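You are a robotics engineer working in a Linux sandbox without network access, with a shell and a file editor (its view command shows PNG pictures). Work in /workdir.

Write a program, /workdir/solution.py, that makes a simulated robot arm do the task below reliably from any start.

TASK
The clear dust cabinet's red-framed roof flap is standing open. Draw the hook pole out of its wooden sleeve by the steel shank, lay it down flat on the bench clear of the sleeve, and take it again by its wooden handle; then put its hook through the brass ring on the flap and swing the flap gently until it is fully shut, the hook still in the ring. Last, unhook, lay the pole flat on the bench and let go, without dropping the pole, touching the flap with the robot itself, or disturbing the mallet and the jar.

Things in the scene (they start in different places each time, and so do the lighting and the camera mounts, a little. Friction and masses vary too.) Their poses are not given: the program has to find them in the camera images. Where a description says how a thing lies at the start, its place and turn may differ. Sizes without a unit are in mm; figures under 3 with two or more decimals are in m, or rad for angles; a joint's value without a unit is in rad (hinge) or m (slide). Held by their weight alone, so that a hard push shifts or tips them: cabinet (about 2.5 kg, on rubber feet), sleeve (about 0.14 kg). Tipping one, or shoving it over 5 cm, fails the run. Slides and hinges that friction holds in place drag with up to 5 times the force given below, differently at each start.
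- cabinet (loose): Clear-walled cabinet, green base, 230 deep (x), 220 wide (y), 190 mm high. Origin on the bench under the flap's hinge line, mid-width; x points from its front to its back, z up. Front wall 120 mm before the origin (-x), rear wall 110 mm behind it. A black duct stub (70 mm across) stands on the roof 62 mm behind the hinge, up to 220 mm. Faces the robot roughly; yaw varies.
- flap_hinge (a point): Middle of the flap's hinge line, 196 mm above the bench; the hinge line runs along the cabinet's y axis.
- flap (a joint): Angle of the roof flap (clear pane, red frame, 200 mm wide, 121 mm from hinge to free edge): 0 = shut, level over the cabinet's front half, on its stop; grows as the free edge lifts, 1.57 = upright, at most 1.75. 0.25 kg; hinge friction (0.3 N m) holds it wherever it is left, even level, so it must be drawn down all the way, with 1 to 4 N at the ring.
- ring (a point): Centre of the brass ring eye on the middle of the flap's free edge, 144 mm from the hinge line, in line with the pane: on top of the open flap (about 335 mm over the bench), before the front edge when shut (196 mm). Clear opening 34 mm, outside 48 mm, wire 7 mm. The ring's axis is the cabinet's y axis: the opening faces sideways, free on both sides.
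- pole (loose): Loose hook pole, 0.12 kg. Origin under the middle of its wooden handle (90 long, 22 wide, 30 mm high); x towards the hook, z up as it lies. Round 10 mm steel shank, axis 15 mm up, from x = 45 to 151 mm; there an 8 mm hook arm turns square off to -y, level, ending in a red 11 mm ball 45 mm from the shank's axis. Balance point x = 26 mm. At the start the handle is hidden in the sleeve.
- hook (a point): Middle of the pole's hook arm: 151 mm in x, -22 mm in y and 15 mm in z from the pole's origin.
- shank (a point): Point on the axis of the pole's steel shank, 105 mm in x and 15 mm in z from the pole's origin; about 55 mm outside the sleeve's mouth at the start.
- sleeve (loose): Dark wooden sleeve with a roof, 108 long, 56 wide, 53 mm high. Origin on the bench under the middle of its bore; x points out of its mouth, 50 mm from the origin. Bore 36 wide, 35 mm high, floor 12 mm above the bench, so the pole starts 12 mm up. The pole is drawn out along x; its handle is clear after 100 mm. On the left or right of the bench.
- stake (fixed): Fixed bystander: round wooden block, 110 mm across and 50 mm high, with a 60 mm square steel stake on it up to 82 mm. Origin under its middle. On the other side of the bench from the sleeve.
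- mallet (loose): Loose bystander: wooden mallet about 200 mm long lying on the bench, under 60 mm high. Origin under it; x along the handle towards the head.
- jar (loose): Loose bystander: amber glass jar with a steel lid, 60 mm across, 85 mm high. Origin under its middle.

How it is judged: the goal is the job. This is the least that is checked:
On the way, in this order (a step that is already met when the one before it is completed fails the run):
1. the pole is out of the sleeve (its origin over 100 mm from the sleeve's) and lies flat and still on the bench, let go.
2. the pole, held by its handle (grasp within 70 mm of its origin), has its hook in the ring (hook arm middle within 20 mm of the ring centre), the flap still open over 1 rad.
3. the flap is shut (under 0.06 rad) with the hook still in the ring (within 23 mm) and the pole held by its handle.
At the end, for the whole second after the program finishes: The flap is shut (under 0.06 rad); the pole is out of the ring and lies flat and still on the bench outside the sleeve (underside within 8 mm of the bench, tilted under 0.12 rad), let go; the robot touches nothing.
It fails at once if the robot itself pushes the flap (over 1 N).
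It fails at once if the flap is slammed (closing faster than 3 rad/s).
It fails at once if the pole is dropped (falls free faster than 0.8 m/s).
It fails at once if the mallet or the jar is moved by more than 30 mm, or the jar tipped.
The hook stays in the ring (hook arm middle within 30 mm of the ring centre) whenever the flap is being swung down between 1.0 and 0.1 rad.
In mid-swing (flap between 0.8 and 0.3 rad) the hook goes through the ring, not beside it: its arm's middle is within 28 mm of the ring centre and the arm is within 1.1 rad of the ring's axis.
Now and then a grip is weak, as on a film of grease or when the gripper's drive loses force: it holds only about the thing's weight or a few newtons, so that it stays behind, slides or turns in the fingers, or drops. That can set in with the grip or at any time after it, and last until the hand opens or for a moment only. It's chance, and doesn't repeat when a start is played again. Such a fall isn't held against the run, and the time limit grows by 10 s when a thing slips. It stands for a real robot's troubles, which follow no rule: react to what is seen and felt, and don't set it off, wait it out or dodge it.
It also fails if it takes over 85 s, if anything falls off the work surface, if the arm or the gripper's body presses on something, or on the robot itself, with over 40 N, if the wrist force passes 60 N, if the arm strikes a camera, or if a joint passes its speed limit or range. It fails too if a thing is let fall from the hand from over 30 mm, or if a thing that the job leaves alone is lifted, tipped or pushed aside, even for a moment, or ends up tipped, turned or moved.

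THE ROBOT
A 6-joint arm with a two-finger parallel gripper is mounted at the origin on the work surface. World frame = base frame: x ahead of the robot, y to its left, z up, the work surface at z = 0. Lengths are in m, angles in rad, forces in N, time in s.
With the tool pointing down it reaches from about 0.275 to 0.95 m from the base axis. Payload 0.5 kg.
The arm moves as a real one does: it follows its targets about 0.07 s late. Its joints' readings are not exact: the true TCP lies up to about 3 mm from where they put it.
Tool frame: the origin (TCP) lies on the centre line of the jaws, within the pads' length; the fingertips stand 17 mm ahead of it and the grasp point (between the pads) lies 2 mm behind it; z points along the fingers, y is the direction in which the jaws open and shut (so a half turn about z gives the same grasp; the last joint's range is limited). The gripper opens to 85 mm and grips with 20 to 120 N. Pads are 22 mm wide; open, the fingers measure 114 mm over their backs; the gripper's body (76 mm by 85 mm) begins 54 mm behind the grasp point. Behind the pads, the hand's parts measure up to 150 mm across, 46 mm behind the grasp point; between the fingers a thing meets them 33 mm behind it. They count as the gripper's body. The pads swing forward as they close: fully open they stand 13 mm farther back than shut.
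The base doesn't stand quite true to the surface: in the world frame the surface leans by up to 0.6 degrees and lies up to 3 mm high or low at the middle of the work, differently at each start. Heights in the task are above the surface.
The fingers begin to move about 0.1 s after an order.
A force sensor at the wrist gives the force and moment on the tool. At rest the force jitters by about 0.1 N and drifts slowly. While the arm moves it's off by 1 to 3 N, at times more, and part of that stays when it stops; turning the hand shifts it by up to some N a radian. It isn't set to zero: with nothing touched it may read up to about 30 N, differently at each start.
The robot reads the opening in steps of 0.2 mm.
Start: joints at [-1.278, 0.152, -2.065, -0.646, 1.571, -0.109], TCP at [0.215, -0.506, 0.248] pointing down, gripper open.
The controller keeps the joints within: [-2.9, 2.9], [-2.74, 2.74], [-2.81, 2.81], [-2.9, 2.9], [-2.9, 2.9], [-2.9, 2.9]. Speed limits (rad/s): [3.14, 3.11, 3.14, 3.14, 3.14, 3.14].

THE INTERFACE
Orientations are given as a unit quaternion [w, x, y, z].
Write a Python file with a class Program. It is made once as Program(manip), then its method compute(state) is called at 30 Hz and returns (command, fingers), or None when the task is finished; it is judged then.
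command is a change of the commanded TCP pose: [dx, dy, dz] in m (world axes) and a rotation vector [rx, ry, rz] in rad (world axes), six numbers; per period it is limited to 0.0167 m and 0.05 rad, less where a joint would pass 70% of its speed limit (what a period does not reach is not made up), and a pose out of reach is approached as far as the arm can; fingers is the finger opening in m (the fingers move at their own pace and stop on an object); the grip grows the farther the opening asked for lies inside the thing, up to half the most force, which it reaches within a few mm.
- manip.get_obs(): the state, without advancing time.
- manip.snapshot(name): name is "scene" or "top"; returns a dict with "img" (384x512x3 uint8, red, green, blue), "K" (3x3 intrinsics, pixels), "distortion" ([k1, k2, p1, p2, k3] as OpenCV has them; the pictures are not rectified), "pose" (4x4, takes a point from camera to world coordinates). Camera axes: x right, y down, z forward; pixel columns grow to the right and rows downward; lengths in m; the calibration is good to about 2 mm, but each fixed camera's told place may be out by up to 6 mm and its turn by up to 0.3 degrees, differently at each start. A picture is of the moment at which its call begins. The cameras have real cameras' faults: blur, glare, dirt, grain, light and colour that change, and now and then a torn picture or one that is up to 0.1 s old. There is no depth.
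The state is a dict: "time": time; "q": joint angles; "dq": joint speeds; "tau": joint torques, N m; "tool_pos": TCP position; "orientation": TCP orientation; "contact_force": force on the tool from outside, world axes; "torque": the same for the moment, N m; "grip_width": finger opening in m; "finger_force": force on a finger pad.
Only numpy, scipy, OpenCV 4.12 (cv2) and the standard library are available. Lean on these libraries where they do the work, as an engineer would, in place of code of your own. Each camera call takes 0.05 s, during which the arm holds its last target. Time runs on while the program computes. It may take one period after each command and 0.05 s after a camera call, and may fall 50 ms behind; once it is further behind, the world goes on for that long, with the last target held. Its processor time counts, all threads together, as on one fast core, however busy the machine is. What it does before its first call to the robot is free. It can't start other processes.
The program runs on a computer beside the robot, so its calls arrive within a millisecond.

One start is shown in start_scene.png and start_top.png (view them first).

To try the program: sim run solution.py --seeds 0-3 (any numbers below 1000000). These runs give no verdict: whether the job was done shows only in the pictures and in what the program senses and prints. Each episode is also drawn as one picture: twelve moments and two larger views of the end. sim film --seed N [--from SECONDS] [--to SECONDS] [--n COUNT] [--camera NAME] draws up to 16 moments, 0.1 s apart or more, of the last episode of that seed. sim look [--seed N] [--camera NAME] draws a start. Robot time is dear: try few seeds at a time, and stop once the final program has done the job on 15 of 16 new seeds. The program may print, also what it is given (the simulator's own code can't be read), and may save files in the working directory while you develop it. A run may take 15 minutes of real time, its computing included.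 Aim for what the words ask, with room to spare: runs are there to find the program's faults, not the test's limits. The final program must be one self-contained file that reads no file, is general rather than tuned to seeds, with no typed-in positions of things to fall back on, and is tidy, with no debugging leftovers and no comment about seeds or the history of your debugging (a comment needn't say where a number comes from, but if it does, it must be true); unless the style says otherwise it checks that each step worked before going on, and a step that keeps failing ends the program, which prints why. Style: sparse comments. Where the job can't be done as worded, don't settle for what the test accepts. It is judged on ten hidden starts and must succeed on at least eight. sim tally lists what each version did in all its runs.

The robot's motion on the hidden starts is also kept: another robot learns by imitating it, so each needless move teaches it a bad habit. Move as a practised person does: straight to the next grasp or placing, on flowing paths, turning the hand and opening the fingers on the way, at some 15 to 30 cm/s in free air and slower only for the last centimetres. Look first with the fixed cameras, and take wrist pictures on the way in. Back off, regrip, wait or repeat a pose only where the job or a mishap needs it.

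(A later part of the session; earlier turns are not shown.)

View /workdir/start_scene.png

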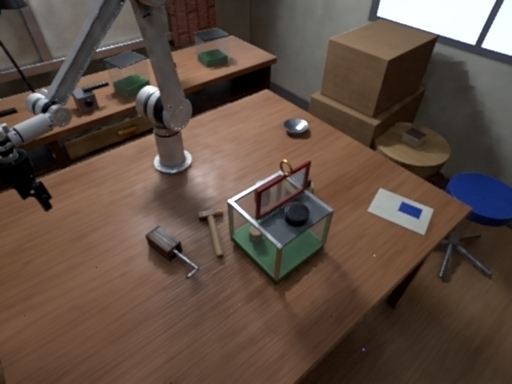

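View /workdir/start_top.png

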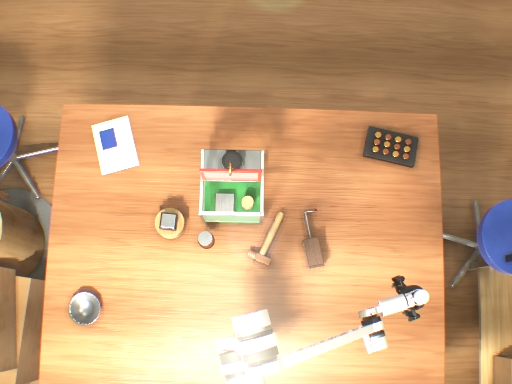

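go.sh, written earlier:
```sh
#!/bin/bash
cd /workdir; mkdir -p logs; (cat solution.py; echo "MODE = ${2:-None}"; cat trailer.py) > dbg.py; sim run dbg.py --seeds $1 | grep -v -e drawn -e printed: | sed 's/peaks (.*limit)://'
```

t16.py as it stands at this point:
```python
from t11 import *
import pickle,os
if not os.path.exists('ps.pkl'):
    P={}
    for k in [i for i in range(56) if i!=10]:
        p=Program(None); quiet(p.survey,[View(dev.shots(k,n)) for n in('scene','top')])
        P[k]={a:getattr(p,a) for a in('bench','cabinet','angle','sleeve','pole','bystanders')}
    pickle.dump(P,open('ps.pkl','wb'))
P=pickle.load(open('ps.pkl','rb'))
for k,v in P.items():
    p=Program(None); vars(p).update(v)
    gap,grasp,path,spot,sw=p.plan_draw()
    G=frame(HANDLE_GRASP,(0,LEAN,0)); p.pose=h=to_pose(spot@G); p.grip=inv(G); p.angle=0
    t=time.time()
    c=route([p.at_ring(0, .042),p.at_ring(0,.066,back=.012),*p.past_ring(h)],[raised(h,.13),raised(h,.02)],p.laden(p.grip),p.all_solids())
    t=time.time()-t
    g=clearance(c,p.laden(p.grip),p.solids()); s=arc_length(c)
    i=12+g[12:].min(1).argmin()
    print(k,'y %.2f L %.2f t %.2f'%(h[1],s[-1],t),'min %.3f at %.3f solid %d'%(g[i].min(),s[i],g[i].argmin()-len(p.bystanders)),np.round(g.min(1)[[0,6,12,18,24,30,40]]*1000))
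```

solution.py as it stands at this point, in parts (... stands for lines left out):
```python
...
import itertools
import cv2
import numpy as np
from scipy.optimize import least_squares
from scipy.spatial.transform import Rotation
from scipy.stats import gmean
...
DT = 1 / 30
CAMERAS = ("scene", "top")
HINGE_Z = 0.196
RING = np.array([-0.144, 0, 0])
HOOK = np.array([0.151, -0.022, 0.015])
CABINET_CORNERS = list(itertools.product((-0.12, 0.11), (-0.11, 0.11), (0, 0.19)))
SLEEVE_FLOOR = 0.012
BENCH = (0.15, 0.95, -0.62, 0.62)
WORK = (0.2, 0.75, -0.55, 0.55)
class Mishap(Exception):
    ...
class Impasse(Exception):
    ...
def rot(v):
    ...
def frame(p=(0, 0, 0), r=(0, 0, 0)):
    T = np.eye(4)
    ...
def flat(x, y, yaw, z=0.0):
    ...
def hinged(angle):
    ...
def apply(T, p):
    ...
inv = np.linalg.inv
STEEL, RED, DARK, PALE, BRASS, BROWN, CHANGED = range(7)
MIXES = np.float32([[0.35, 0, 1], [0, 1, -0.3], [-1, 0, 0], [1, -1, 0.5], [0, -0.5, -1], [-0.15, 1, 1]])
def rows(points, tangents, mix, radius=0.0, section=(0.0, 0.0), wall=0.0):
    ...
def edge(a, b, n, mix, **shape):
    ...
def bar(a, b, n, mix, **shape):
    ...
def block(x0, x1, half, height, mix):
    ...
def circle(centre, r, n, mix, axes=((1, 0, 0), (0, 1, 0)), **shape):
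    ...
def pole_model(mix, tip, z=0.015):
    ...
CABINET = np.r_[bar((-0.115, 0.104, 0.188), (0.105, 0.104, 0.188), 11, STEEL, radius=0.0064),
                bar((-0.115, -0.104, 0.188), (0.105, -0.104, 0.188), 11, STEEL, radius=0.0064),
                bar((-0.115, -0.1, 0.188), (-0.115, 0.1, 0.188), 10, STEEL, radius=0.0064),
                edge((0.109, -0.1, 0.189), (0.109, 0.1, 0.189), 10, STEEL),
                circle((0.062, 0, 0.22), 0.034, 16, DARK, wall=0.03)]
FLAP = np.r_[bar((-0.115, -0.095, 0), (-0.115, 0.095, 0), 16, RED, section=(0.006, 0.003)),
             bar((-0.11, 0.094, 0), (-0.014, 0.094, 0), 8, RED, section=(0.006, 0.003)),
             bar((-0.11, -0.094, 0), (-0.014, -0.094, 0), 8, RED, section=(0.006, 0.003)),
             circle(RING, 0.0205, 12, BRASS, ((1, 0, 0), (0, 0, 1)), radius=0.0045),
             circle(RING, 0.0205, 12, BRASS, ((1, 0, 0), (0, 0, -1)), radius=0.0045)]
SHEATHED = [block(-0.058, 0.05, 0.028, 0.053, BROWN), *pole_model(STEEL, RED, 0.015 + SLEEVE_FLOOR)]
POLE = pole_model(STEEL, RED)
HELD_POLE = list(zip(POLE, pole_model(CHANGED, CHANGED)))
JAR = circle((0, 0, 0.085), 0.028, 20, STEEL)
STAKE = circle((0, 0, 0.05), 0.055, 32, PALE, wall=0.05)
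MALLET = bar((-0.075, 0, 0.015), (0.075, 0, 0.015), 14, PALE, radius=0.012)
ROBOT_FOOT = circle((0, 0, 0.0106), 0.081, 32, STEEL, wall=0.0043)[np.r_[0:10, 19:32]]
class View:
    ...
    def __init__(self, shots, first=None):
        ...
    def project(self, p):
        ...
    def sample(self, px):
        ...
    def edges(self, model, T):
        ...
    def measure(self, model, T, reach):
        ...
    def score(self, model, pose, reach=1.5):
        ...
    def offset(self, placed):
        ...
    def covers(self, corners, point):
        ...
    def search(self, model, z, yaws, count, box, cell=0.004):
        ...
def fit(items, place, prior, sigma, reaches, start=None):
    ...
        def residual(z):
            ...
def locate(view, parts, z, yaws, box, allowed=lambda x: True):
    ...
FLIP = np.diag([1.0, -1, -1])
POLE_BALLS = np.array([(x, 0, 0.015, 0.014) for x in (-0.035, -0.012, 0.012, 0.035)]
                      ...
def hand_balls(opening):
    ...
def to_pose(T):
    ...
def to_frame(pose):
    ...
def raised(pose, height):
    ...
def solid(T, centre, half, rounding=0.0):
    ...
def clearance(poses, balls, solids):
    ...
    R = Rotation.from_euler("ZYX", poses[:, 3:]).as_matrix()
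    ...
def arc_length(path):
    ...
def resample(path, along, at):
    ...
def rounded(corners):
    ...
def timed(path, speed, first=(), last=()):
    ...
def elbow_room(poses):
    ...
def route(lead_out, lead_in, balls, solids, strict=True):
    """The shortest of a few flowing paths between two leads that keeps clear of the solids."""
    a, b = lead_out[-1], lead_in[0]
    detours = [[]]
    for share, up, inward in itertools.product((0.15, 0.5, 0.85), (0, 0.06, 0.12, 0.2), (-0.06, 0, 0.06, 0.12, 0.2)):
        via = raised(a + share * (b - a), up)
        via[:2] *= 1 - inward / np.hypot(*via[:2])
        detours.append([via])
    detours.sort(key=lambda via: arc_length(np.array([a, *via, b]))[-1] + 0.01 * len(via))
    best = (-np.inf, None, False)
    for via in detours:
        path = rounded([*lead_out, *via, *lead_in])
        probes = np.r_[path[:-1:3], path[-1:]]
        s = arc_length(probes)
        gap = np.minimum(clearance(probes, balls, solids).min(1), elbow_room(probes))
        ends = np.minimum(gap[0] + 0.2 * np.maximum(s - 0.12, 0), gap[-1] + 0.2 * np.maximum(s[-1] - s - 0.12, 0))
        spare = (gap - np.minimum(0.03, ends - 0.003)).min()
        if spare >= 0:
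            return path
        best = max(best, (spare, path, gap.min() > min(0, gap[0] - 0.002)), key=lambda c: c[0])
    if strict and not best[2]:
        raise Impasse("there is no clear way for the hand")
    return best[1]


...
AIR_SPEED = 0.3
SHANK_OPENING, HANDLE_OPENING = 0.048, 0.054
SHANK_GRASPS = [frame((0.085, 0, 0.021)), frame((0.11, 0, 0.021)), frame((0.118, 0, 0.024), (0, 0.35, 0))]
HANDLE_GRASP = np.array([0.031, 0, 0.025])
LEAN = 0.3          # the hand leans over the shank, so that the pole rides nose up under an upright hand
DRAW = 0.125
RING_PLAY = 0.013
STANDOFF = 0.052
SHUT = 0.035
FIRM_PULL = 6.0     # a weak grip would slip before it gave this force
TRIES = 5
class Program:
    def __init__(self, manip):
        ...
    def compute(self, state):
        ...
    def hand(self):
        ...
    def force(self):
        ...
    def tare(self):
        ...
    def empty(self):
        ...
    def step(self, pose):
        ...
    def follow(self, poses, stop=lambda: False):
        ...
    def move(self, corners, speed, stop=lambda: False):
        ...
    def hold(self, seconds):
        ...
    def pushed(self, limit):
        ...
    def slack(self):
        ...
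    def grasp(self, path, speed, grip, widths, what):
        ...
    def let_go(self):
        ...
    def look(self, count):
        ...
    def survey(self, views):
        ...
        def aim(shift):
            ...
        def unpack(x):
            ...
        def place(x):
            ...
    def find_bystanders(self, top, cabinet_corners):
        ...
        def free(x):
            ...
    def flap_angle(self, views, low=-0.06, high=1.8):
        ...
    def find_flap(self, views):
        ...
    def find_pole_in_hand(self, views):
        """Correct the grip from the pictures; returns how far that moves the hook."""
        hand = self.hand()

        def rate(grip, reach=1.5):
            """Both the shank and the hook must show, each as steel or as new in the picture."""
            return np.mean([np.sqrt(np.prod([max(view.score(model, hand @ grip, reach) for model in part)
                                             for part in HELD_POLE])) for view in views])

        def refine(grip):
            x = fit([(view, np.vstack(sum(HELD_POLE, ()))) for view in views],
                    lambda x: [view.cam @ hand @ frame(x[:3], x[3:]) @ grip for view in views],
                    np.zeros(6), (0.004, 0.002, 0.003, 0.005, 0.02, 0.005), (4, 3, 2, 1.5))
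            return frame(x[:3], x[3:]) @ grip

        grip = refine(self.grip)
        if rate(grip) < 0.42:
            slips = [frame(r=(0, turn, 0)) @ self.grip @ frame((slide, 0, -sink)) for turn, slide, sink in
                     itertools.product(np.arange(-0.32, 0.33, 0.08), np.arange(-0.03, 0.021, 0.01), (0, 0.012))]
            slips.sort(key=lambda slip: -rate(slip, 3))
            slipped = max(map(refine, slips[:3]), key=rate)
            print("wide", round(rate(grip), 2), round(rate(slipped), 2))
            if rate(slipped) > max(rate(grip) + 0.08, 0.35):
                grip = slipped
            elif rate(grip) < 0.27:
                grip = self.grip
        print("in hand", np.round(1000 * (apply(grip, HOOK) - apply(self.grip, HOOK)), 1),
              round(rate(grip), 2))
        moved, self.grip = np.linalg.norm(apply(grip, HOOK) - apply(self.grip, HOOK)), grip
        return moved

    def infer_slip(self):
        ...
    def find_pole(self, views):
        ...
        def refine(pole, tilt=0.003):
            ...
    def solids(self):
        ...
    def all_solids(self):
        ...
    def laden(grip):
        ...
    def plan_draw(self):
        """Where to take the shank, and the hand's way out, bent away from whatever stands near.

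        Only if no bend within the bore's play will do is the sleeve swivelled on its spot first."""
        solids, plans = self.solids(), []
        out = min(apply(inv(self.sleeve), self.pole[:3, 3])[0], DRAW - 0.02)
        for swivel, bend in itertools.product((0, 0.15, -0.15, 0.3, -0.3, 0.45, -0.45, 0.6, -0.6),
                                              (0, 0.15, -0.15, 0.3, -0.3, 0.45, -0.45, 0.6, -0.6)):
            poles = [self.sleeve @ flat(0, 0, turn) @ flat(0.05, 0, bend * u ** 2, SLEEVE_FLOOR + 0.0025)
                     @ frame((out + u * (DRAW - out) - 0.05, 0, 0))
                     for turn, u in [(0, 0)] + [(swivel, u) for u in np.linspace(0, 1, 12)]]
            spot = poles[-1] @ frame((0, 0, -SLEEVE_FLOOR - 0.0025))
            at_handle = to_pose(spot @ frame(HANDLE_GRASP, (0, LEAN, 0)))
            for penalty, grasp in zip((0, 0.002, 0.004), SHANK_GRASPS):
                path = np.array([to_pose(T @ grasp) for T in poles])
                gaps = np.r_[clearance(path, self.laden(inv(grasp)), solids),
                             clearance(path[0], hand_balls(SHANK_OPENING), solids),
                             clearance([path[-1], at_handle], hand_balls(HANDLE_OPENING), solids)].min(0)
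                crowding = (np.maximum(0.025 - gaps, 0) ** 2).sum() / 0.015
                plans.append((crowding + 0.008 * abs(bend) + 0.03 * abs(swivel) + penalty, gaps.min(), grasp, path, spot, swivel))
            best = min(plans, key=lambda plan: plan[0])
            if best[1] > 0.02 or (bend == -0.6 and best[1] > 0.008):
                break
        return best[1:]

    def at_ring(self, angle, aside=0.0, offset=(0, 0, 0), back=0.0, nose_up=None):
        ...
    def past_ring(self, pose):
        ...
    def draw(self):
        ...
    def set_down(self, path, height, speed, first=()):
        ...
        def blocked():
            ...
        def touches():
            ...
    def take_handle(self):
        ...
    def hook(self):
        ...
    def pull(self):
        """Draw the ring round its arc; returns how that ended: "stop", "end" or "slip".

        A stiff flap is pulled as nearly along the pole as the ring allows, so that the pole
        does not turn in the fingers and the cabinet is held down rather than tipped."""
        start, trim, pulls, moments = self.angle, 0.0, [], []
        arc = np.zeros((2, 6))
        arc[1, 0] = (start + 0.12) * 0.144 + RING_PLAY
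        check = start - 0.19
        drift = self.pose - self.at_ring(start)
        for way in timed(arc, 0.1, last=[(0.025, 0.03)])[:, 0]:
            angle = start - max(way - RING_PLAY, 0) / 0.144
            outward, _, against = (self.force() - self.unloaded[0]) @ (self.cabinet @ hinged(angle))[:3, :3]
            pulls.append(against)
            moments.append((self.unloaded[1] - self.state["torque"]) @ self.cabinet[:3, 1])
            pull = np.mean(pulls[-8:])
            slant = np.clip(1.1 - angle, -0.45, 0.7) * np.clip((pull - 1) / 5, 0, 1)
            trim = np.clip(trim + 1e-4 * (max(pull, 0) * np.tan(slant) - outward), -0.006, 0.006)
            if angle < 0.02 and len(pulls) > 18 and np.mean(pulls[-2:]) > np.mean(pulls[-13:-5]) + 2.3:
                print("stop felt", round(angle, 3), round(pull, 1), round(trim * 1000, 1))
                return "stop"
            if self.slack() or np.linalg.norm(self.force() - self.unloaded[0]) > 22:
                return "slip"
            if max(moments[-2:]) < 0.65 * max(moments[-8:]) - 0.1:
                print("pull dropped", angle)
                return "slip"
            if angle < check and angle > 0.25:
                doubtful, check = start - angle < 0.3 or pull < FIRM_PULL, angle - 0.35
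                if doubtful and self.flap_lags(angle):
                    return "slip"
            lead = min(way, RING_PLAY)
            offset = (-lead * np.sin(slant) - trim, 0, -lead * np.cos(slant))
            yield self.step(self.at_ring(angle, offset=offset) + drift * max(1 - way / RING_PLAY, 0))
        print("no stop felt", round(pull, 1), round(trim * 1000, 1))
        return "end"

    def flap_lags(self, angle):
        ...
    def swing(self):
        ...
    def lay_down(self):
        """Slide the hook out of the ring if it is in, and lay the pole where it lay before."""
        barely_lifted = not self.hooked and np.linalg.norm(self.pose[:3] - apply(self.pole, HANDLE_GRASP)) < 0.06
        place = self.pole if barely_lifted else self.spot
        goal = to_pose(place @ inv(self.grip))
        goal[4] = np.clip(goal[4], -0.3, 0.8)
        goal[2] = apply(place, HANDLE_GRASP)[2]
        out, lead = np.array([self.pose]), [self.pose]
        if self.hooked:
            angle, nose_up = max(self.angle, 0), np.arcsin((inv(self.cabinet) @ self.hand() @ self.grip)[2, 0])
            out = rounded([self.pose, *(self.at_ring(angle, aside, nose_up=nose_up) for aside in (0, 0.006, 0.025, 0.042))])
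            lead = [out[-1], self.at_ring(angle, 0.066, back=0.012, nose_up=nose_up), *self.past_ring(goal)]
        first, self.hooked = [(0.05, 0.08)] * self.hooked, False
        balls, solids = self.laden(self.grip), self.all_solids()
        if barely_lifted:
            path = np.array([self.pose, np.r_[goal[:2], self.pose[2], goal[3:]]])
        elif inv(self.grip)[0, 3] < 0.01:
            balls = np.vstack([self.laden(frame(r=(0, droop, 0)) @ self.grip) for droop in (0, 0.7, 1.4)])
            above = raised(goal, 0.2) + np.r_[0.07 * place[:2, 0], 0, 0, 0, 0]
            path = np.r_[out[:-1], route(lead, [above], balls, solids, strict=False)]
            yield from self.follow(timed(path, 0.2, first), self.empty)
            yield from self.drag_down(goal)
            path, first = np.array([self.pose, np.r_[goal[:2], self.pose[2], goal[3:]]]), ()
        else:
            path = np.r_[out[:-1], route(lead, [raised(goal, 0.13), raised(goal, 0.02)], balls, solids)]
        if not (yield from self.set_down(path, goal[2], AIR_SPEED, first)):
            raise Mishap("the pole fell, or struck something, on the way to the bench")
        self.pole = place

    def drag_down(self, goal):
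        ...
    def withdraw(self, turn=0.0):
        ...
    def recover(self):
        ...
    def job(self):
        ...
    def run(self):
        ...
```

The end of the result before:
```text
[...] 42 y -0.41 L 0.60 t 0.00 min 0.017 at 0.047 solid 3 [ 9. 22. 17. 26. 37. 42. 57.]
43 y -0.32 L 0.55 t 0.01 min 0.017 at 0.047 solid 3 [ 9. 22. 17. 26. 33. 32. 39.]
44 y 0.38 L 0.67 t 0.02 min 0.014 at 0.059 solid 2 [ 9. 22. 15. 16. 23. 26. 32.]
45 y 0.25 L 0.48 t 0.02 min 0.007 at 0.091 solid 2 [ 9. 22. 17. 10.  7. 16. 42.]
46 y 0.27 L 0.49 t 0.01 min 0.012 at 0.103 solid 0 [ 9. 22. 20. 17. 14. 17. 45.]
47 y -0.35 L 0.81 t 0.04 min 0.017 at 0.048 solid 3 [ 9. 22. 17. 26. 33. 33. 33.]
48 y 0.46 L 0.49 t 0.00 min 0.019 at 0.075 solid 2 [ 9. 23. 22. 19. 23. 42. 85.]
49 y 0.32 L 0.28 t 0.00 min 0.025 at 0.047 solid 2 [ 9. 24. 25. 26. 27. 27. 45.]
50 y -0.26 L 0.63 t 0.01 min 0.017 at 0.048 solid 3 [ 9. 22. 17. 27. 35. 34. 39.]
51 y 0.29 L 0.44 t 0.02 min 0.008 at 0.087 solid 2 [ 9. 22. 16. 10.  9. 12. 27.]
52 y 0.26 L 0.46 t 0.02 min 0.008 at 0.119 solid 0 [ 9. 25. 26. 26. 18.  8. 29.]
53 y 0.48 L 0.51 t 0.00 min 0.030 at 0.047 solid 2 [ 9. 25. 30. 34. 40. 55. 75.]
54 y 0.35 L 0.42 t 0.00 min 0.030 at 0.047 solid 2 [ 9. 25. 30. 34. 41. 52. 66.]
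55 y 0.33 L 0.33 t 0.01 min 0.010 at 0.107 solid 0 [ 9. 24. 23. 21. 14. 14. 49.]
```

```bash
cd /workdir && cp solution.py solution_v7.py && python - <<'E'
s=open('solution.py').read()
s=s.replace("""    a, b = lead_out[-1], lead_in[0]
    detours = [[]]""","""    a, b = lead_out[-1], lead_in[0]
    out_length, in_length = (arc_length(np.array(lead))[-1] for lead in (lead_out, lead_in))
    detours = [[]]""")
s=s.replace("""        ends = np.minimum(gap[0] + 0.2 * np.maximum(s - 0.12, 0), gap[-1] + 0.2 * np.maximum(s[-1] - s - 0.12, 0))
""","""        ends = np.minimum(gap[0] + 0.2 * np.maximum(s - out_length, 0),
                          gap[-1] + 0.2 * np.maximum(s[-1] - s - in_length, 0))
""")
s=s.replace("self.at_ring(angle, 0.066, back=0.012, nose_up=nose_up)","self.at_ring(angle, 0.07, back=0.03, nose_up=nose_up)")
open('solution.py','w').write(s)
E
sed -i 's/p.at_ring(0,.066,back=.012)/p.at_ring(0,.07,back=.03)/' t16.py t15.py
export OMP_NUM_THREADS=1 OPENBLAS_NUM_THREADS=1; python t16.py
```

```text
0 y 0.28 L 0.58 t 0.10 min 0.030 at 0.055 solid 2 [ 9. 26. 30. 31. 38. 49. 72.]
1 y -0.38 L 0.69 t 0.01 min 0.026 at 0.047 solid 3 [ 9. 24. 26. 31. 36. 35. 33.]
2 y 0.48 L 0.45 t 0.01 min 0.044 at 0.047 solid 2 [  9.  27.  44.  54.  64.  77. 108.]
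3 y 0.19 L 0.41 t 0.05 min 0.031 at 0.063 solid 2 [ 9. 27. 32. 31. 36. 46. 59.]
4 y 0.23 L 0.48 t 0.06 min 0.023 at 0.091 solid 2 [ 9. 26. 30. 25. 23. 28. 40.]
5 y -0.26 L 0.74 t 0.11 min 0.026 at 0.048 solid 3 [ 9. 24. 26. 31. 36. 35. 30.]
6 y -0.32 L 0.44 t 0.01 min 0.026 at 0.047 solid 3 [ 9. 24. 26. 31. 38. 41. 42.]
7 y -0.41 L 0.64 t 0.02 min 0.026 at 0.048 solid 3 [ 9. 24. 26. 31. 36. 34. 32.]
8 y 0.34 L 0.55 t 0.06 min 0.016 at 0.075 solid 2 [ 9. 26. 22. 16. 20. 30. 45.]
9 y -0.31 L 0.51 t 0.02 min 0.026 at 0.048 solid 3 [ 9. 24. 26. 31. 37. 35. 33.]
11 y -0.26 L 0.78 t 0.12 min 0.025 at 0.167 solid 3 [ 9. 24. 26. 31. 36. 35. 26.]
12 y 0.22 L 0.33 t 0.01 min 0.025 at 0.114 solid 0 [ 9. 27. 34. 32. 28. 26. 45.]
13 y 0.23 L 0.36 t 0.02 min 0.036 at 0.110 solid 0 [ 9. 26. 40. 41. 38. 37. 54.]
14 y -0.18 L 0.67 t 0.11 min 0.024 at 0.155 solid 3 [ 9. 24. 26. 31. 35. 31. 24.]
15 y 0.26 L 0.23 t 0.00 min 0.043 at 0.047 solid 2 [ 9. 26. 43. 49. 52. 56. 61.]
16 y -0.29 L 0.54 t 0.02 min 0.026 at 0.048 solid 3 [ 9. 24. 26. 31. 37. 36. 32.]
17 y -0.23 L 0.59 t 0.06 min 0.026 at 0.047 solid 3 [ 9. 24. 26. 31. 40. 44. 47.]
18 y -0.37 L 0.78 t 0.01 min 0.026 at 0.047 solid 3 [ 9. 24. 26. 31. 36. 34. 30.]
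19 y -0.23 L 0.48 t 0.02 min 0.026 at 0.048 solid 3 [ 9. 24. 26. 31. 38. 37. 37.]
20 y -0.42 L 0.66 t 0.07 min 0.026 at 0.048 solid 3 [ 9. 24. 26. 31. 44. 57. 69.]
21 y 0.26 L 0.42 t 0.06 min 0.026 at 0.067 solid 2 [ 9. 27. 29. 26. 32. 44. 57.]
22 y -0.21 L 0.67 t 0.09 min 0.024 at 0.158 solid 3 [ 9. 24. 26. 31. 37. 34. 24.]
23 y -0.36 L 0.67 t 0.02 min 0.026 at 0.048 solid 3 [ 9. 24. 26. 31. 38. 39. 38.]
24 y 0.30 L 0.41 t 0.04 min 0.031 at 0.157 solid 0 [ 9. 26. 45. 55. 58. 46. 31.]
25 y 0.38 L 0.66 t 0.07 min 0.030 at 0.151 solid 0 [ 9. 26. 44. 51. 49. 39. 31.]
26 y -0.34 L 0.75 t 0.10 min 0.026 at 0.047 solid 3 [ 9. 24. 26. 31. 38. 39. 34.]
27 y -0.37 L 0.63 t 0.03 min 0.026 at 0.048 solid 3 [ 9. 24. 26. 31. 38. 38. 34.]
28 y 0.27 L 0.35 t 0.01 min 0.030 at 0.102 solid 0 [ 9. 27. 37. 35. 31. 33. 54.]
29 y 0.32 L 0.54 t 0.06 min 0.016 at 0.075 solid 2 [ 9. 27. 22. 16. 21. 31. 46.]
30 y 0.25 L 0.24 t 0.01 min 0.029 at 0.117 solid 0 [ 9. 26. 36. 35. 31. 29. 35.]
31 y -0.23 L 0.63 t 0.08 min 0.022 at 0.155 solid 3 [ 9. 24. 26. 31. 36. 32. 22.]
32 y 0.35 L 0.44 t 0.06 min 0.025 at 0.094 solid 2 [ 9. 27. 31. 27. 25. 29. 47.]
33 y 0.34 L 0.43 t 0.06 min 0.019 at 0.083 solid 2 [ 9. 27. 27. 21. 21. 29. 42.]
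34 y -0.30 L 0.63 t 0.06 min 0.026 at 0.047 solid 3 [ 9. 24. 26. 31. 38. 39. 37.]
35 y -0.37 L 0.54 t 0.03 min 0.026 at 0.048 solid 3 [ 9. 24. 26. 31. 41. 43. 40.]
36 y -0.27 L 0.63 t 0.08 min 0.026 at 0.047 solid 3 [ 9. 24. 26. 31. 38. 40. 39.]
37 y 0.24 L 0.65 t 0.16 min 0.013 at 0.071 solid 2 [ 9. 26. 19. 13. 20. 27. 42.]
38 y -0.45 L 0.55 t 0.01 min 0.026 at 0.047 solid 3 [ 9. 24. 26. 31. 37. 36. 36.]
39 y -0.32 L 0.67 t 0.01 min 0.026 at 0.048 solid 3 [ 9. 24. 26. 31. 36. 33. 30.]
40 y -0.23 L 0.57 t 0.05 min 0.026 at 0.047 solid 3 [ 9. 24. 26. 31. 38. 39. 36.]
41 y -0.34 L 0.73 t 0.06 min 0.026 at 0.048 solid 3 [ 9. 24. 26. 31. 38. 39. 36.]
42 y -0.41 L 0.61 t 0.01 min 0.026 at 0.048 solid 3 [ 9. 24. 26. 31. 40. 44. 53.]
43 y -0.32 L 0.56 t 0.02 min 0.026 at 0.047 solid 3 [ 9. 24. 26. 31. 37. 36. 36.]
44 y 0.38 L 0.69 t 0.04 min 0.024 at 0.103 solid 2 [ 9. 26. 32. 26. 24. 25. 31.]
45 y 0.25 L 0.49 t 0.04 min 0.036 at 0.127 solid 0 [ 9. 26. 41. 43. 42. 36. 43.]
46 y 0.27 L 0.49 t 0.01 min 0.025 at 0.111 solid 0 [ 9. 27. 33. 31. 27. 26. 46.]
47 y -0.35 L 0.82 t 0.06 min 0.026 at 0.048 solid 3 [ 9. 24. 26. 31. 37. 36. 31.]
48 y 0.46 L 0.50 t 0.01 min 0.033 at 0.079 solid 2 [ 9. 28. 34. 33. 34. 46. 83.]
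49 y 0.32 L 0.29 t 0.01 min 0.036 at 0.122 solid 0 [ 9. 26. 37. 38. 38. 36. 45.]
50 y -0.26 L 0.64 t 0.02 min 0.026 at 0.048 solid 3 [ 9. 24. 26. 31. 38. 38. 36.]
51 y 0.29 L 0.46 t 0.05 min 0.031 at 0.142 solid 0 [ 9. 26. 40. 41. 41. 35. 33.]
52 y 0.26 L 0.52 t 0.06 min 0.019 at 0.075 solid 2 [ 9. 27. 25. 19. 22. 32. 50.]
53 y 0.48 L 0.52 t 0.01 min 0.040 at 0.047 solid 2 [ 9. 27. 40. 46. 51. 57. 74.]
54 y 0.35 L 0.42 t 0.01 min 0.040 at 0.047 solid 2 [ 9. 27. 40. 45. 50. 54. 67.]
55 y 0.33 L 0.38 t 0.04 min 0.023 at 0.094 solid 2 [ 9. 27. 32. 25. 23. 26. 40.]
```

```bash
cd /workdir && cp solution.py solution_v8_prints.py && python - <<'E'
import re
s=open('solution.py').read()
s=s.replace('''        print("in hand", np.round(1000 * (apply(grip, HOOK) - apply(self.grip, HOOK)), 1),
              round(rate(grip), 2))
''','')
for k in ["'sleeve'",'"flap"','"wide"','"slip"','"pole"','"found"','"draw"','"down"','"stop felt"','"pull dropped"','"no stop felt"','"lag"']:
    s,n=re.subn(r'\n +print\('+re.escape(k)+r'.*','',s); assert n==1,k
open('solution.py','w').write(s)
E
grep -n "print(" solution.py; awk 'length>120{print FILENAME":"NR": "length}' solution.py; python -m pyflakes solution.py 2>&1 | head; awk 'length>120{print NR": "$0}' solution.py
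```

```text
919:                print(mishap)
921:            print("giving up: the pictures do not show enough")
928:                print("done: the flap is shut and the pole lies on the bench")
931:                print(f"{self.state['time']:.1f} s: {mishap}")
933:                print(f"giving up: {impasse}")
935:        print("giving up: the steps keep failing")
solution.py:69: 123
solution.py:244: 132
solution.py:519: 123
solution.py:538: 135
solution.py:548: 124
solution.py:663: 130
solution.py:716: 129
solution.py:726: 124
solution.py:793: 129
solution.py:796: 121
solution.py:831: 124
solution.py:866: 131
69:     return np.c_[points, np.broadcast_to(tangents, points.shape), np.tile([mix, radius, *section, wall], (len(points), 1))]
244:         x = fit([(view, part) for part in parts], lambda x: [view.cam @ flat(*x)] * len(parts), guess, (0.03, 0.03, 0.2), (3, 3, 2))
519:             return [cam @ T for cam in cams for T in (cabinet, cabinet @ hinged(angle), sleeve, sleeve, sleeve)] + cams[:1]
538:         for model, z, box, least, height, radius in ((STAKE, 0.04, far_side, 0.3, 0.082, 0.055), (JAR, 0.085, WORK, 0.7, 0.085, 0.03)):
548:             beside = np.array(list(itertools.product(np.arange(0.07, 0.13, 0.004), (-0.034, -0.026, 0.026, 0.034), [0.02])))
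663:                 plans.append((crowding + 0.008 * abs(bend) + 0.03 * abs(swivel) + penalty, gaps.min(), grasp, path, spot, swivel))
716:             yield from self.follow([raised(self.pose, -d) for d in np.arange(0, self.pose[2] - height - 0.003, 0.0005)], blocked)
726:         grasps = [frame(HANDLE_GRASP - (back, 0, 0), (0, lean, 0)) for back in (0, 0.02, 0.04) for lean in (LEAN, 0.1, 0.5)]
793:         cameras = sorted(zip(CAMERAS, self.first), key=lambda c: -np.hypot(*np.ptp(c[1].project(apply(c[1].cam, ring)), axis=0)))
796:             lag = self.flap_angle([View([self.manip.snapshot(name)], first)], angle - 0.04, angle + 0.5) - angle - behind
831:             out = rounded([self.pose, *(self.at_ring(angle, aside, nose_up=nose_up) for aside in (0, 0.006, 0.025, 0.042))])
866:             goal = to_pose(flat(0, 0, turn) @ flat(*self.pose[:2], self.pose[3], max(self.pose[2], height)) @ frame((-0.08, 0, 0)))
```

```bash
cd /workdir && python - <<'E'
s=open('solution.py').read()
def r(a,b):
    global s
    assert s.count(a)==1,a
    s=s.replace(a,b)
r("""    return np.c_[points, np.broadcast_to(tangents, points.shape), np.tile([mix, radius, *section, wall], (len(points), 1))]
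""","""    shape = np.tile([mix, radius, *section, wall], (len(points), 1))
    return np.c_[points, np.broadcast_to(tangents, points.shape), shape]
""")
r("""        x = fit([(view, part) for part in parts], lambda x: [view.cam @ flat(*x)] * len(parts), guess, (0.03, 0.03, 0.2), (3, 3, 2))
""","""        x = fit([(view, part) for part in parts], lambda x: [view.cam @ flat(*x)] * len(parts),
                guess, (0.03, 0.03, 0.2), (3, 3, 2))
""")
r("""            return [cam @ T for cam in cams for T in (cabinet, cabinet @ hinged(angle), sleeve, sleeve, sleeve)] + cams[:1]
""","""            poses = (cabinet, cabinet @ hinged(angle), sleeve, sleeve, sleeve)
            return [cam @ T for cam in cams for T in poses] + cams[:1]
""")
r("""in ((STAKE, 0.04, far_side, 0.3, 0.082, 0.055), (JAR, 0.085, WORK, 0.7, 0.085, 0.03)):
""","""in ((STAKE, 0.04, far_side, 0.3, 0.082, 0.055),
                                                     (JAR, 0.085, WORK, 0.7, 0.085, 0.03)):
""")
r("""            beside = np.array(list(itertools.product(np.arange(0.07, 0.13, 0.004), (-0.034, -0.026, 0.026, 0.034), [0.02])))
""","""            beside = list(itertools.product(np.arange(0.07, 0.13, 0.004), (-0.034, -0.026, 0.026, 0.034), [0.02]))
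""")
r("""                plans.append((crowding + 0.008 * abs(bend) + 0.03 * abs(swivel) + penalty, gaps.min(), grasp, path, spot, swivel))
""","""                cost = crowding + 0.008 * abs(bend) + 0.03 * abs(swivel) + penalty
                plans.append((cost, gaps.min(), grasp, path, spot, swivel))
""")
r("""        for swivel, bend in itertools.product((0, 0.15, -0.15, 0.3, -0.3, 0.45, -0.45, 0.6, -0.6),
                                              (0, 0.15, -0.15, 0.3, -0.3, 0.45, -0.45, 0.6, -0.6)):
""","""        turns = (0, 0.15, -0.15, 0.3, -0.3, 0.45, -0.45, 0.6, -0.6)
        for swivel, bend in itertools.product(turns, turns):
""")
r("(bend == -0.6 and","(bend == turns[-1] and")
r("""            yield from self.follow([raised(self.pose, -d) for d in np.arange(0, self.pose[2] - height - 0.003, 0.0005)], blocked)
""","""            depths = np.arange(0, self.pose[2] - height - 0.003, 0.0005)
            yield from self.follow([raised(self.pose, -depth) for depth in depths], blocked)
""")
r("""        grasps = [frame(HANDLE_GRASP - (back, 0, 0), (0, lean, 0)) for back in (0, 0.02, 0.04) for lean in (LEAN, 0.1, 0.5)]
""","""        grasps = [frame(HANDLE_GRASP - (back, 0, 0), (0, lean, 0))
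                  for back in (0, 0.02, 0.04) for lean in (LEAN, 0.1, 0.5)]
""")
r("""        cameras = sorted(zip(CAMERAS, self.first), key=lambda c: -np.hypot(*np.ptp(c[1].project(apply(c[1].cam, ring)), axis=0)))
""","""        cameras = sorted(zip(CAMERAS, self.first),
                         key=lambda c: -np.hypot(*np.ptp(c[1].project(apply(c[1].cam, ring)), axis=0)))
""")
r("""            lag = self.flap_angle([View([self.manip.snapshot(name)], first)], angle - 0.04, angle + 0.5) - angle - behind
            if lag < 0.11:
""","""            view = View([self.manip.snapshot(name)], first)
            if self.flap_angle([view], angle - 0.04, angle + 0.5) < angle + behind + 0.11:
""")
r("""            out = rounded([self.pose, *(self.at_ring(angle, aside, nose_up=nose_up) for aside in (0, 0.006, 0.025, 0.042))])
""","""            out = rounded([self.pose] + [self.at_ring(angle, aside, nose_up=nose_up)
                                         for aside in (0, 0.006, 0.025, 0.042)])
""")
r("""            goal = to_pose(flat(0, 0, turn) @ flat(*self.pose[:2], self.pose[3], max(self.pose[2], height)) @ frame((-0.08, 0, 0)))
""","""            lifted = flat(*self.pose[:2], self.pose[3], max(self.pose[2], height))
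            goal = to_pose(flat(0, 0, turn) @ lifted @ frame((-0.08, 0, 0)))
""")
open('solution.py','w').write(s)
E
awk 'length>120{print NR": "$0}' solution.py; export OMP_NUM_THREADS=1 OPENBLAS_NUM_THREADS=1; python t15.py
python - <<'E'
import ast,collections
t=ast.parse(open('/workdir/solution.py').read())
for f in ast.walk(t):
    if isinstance(f,(ast.FunctionDef,ast.Module)):
        st=set();ld=set()
        for n in ast.walk(f):
            if isinstance(n,ast.Name): (st if isinstance(n.ctx,ast.Store) else ld).add(n.id)
        if isinstance(f,ast.FunctionDef): st|={a.arg for a in f.args.args}
        if st-ld-{'_','self'}: print(getattr(f,'name','mod'),st-ld)
E
```

```text
0 gap 0.028 along 0.085 sw 0.00 turn 0.30 t 0.04 [0.041 0.021 0.03 ]
-3 gap 0.015 along 0.110 sw 0.15 turn 0.45 t 0.19 [0.014 0.021 0.031]
-19 gap 0.013 along 0.085 sw 0.00 turn -0.60 t 0.09 [0.083 0.02  0.026]
-21 gap 0.020 along 0.085 sw 0.00 turn 0.00 t 0.09 [0.014 0.021 0.026]
-22 gap 0.022 along 0.085 sw 0.00 turn -0.45 t 0.07 [0.035 0.02  0.024]
-24 gap 0.018 along 0.118 sw 0.00 turn 0.45 t 0.10 [0.017 0.021 0.031]
-30 gap 0.029 along 0.110 sw 0.00 turn 0.15 t 0.02 [0.028 0.021 0.029]
-37 gap 0.029 along 0.085 sw 0.00 turn 0.00 t 0.01 [0.031 0.021 0.013]
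-40 gap 0.022 along 0.085 sw 0.00 turn -0.15 t 0.04 [0.059 0.02  0.026]
-55 gap 0.014 along 0.085 sw 0.00 turn 0.45 t 0.07 [0.038 0.021 0.023]
11 gap 0.023 along 0.085 sw -0.30 turn -0.90 t 0.49 [0.069 0.02  0.026]
22 gap 0.012 along 0.118 sw 0.00 turn 0.00 t 0.09 [0.011 0.021 0.021]
28 gap 0.025 along 0.085 sw 0.00 turn -0.45 t 0.06 [0.032 0.019 0.026]
31 gap 0.005 along 0.118 sw 0.00 turn 0.00 t 0.97 [0.004 0.02  0.025]
27 gap 0.022 along 0.085 sw 0.00 turn 0.00 t 0.01 [0.044 0.02  0.024]
```

```bash
cd /workdir && ./go.sh 103,207; ls -t pics | head -5; ls -t *.png | head
```

```text
seed 103: ran (21.27 s, 0.32 s of it while the program computed)
   {'wrist_N': 5.84, 'joint_speed': 0.3}
    /workdir/logs/r032.pkl
    done: the flap is shut and the pole lies on the bench
seed 207: ran (22.61 s, 0.71 s of it while the program computed)
   {'wrist_N': 6.58, 'joint_speed': 0.35}
    /workdir/logs/r032.pkl
    done: the flap is shut and the pole lies on the bench
2 run
film_90_207.png
film_90_103.png
m.png
p.png
z.png
start_scene.png
start_top.png
```

View /workdir/pics/film_90_103.png

View /workdir/pics/film_90_207.png

```bash
cd /workdir && sim tally | tail -30; python plot.py 32
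```

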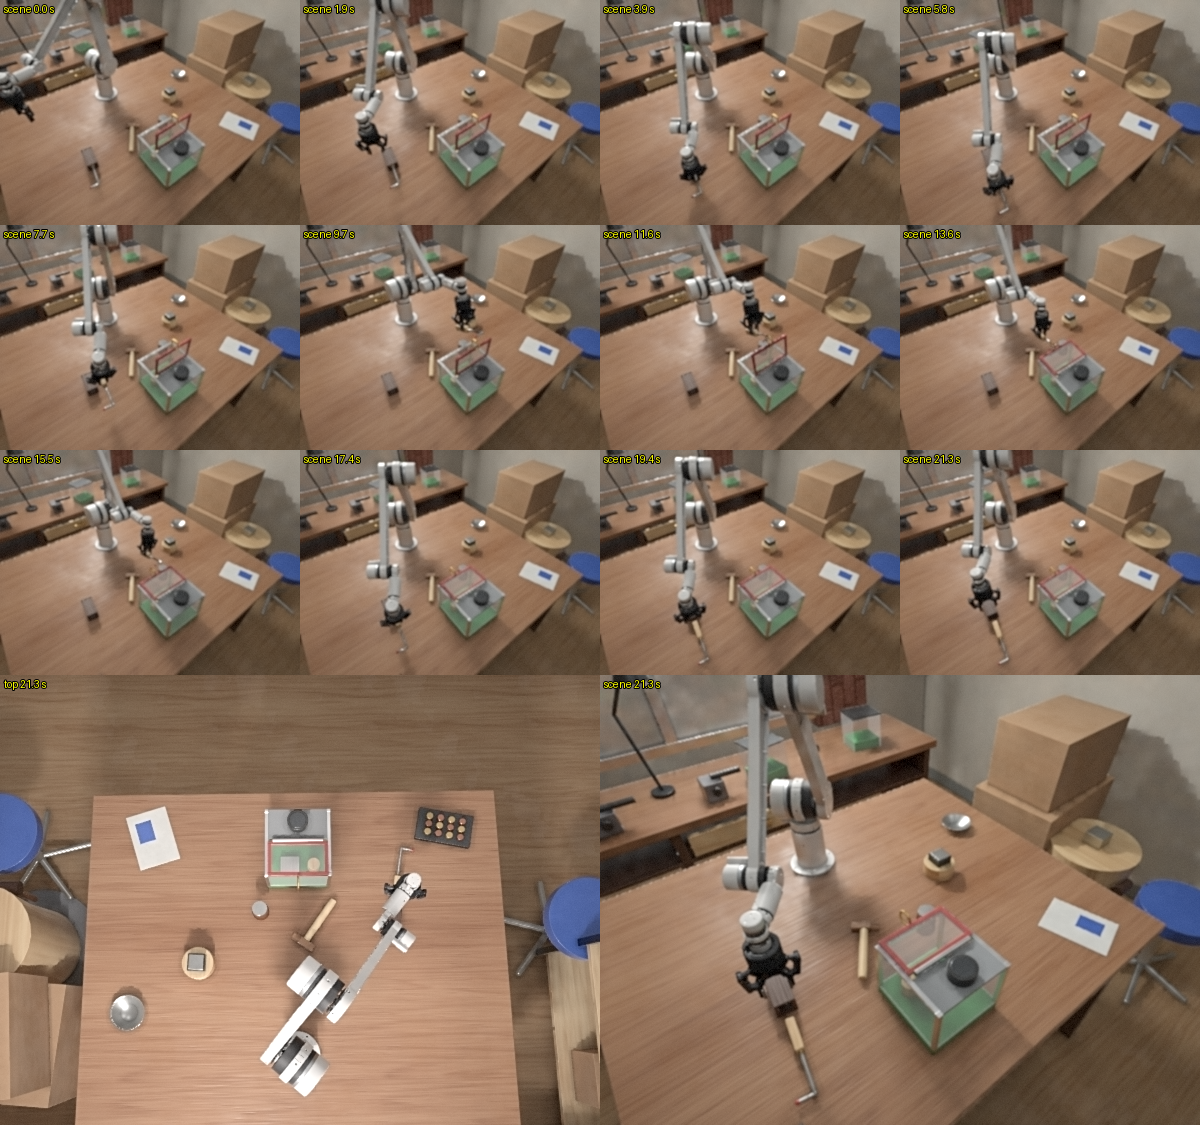

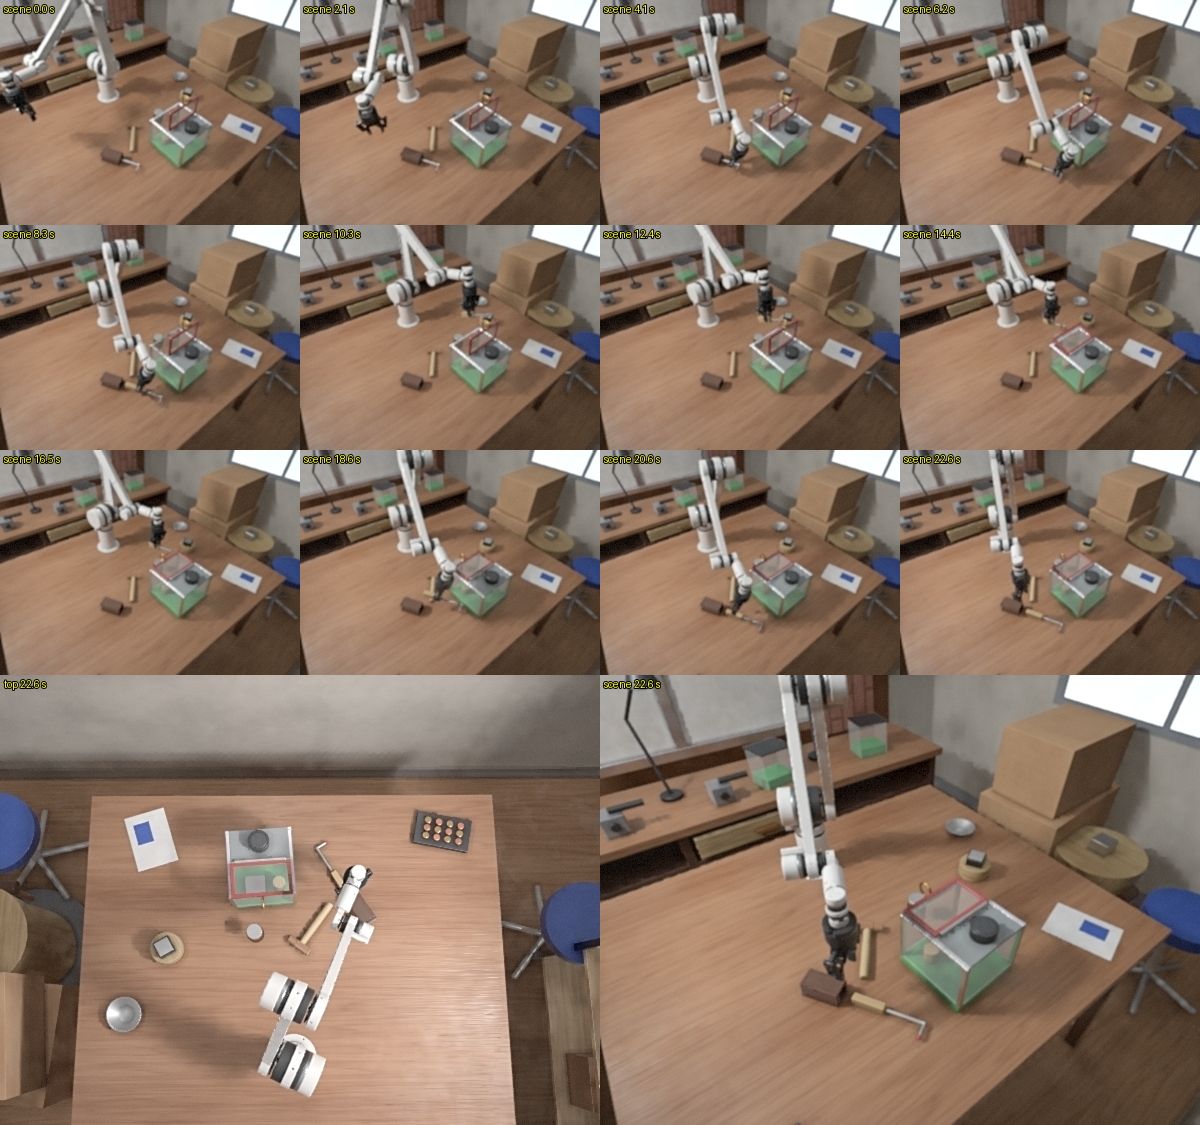

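```text
versions 1-2: 56 runs
version 3, dbg.py: 1 runs, on seeds 1; peak wrist force 10 N, highest fall 0 mm, largest shift of a thing to be left alone 0 mm
version 4, dbg.py: 3 runs, on seeds 3,10,25; peak wrist force 33 N, highest fall 0 mm, largest shift of a thing to be left alone 33 mm
version 5, dbg.py: 5 runs, on seeds 10-14; peak wrist force 14 N, highest fall 1 mm, largest shift of a thing to be left alone 0 mm
version 6, dbg.py: 8 runs, on seeds 100-107; peak wrist force 22 N, highest fall 2 mm, largest shift of a thing to be left alone 0 mm
version 7, dbg.py: 2 runs, on seeds 102-103; peak wrist force 10 N, highest fall 0 mm, largest shift of a thing to be left alone 0 mm
version 8, dbg.py: 1 runs, on seeds 104; peak wrist force 11 N, highest fall 29 mm, largest shift of a thing to be left alone 0 mm
version 9, dbg.py: 1 runs, on seeds 108; peak wrist force 22 N, highest fall 48 mm, largest shift of a thing to be left alone 0 mm
version 10, dbg.py: 1 runs, on seeds 109; peak wrist force 12 N, highest fall 0 mm, largest shift of a thing to be left alone 0 mm
version 11, dbg.py: 1 runs, on seeds 110; peak wrist force 6 N, highest fall 115 mm, largest shift of a thing to be left alone 8 mm
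version 12, dbg.py: 1 runs, on seeds 108; peak wrist force 16 N, highest fall 0 mm, largest shift of a thing to be left alone 0 mm
version 13, dbg.py: 8 runs, on seeds 200-207; peak wrist force 15 N, highest fall 0 mm, largest shift of a thing to be left alone 0 mm
version 14, dbg.py: 2 runs, on seeds 103,207; peak wrist force 7 N, highest fall 0 mm, largest shift of a thing to be left alone 0 mm
The program as it stands hasn't run.
```

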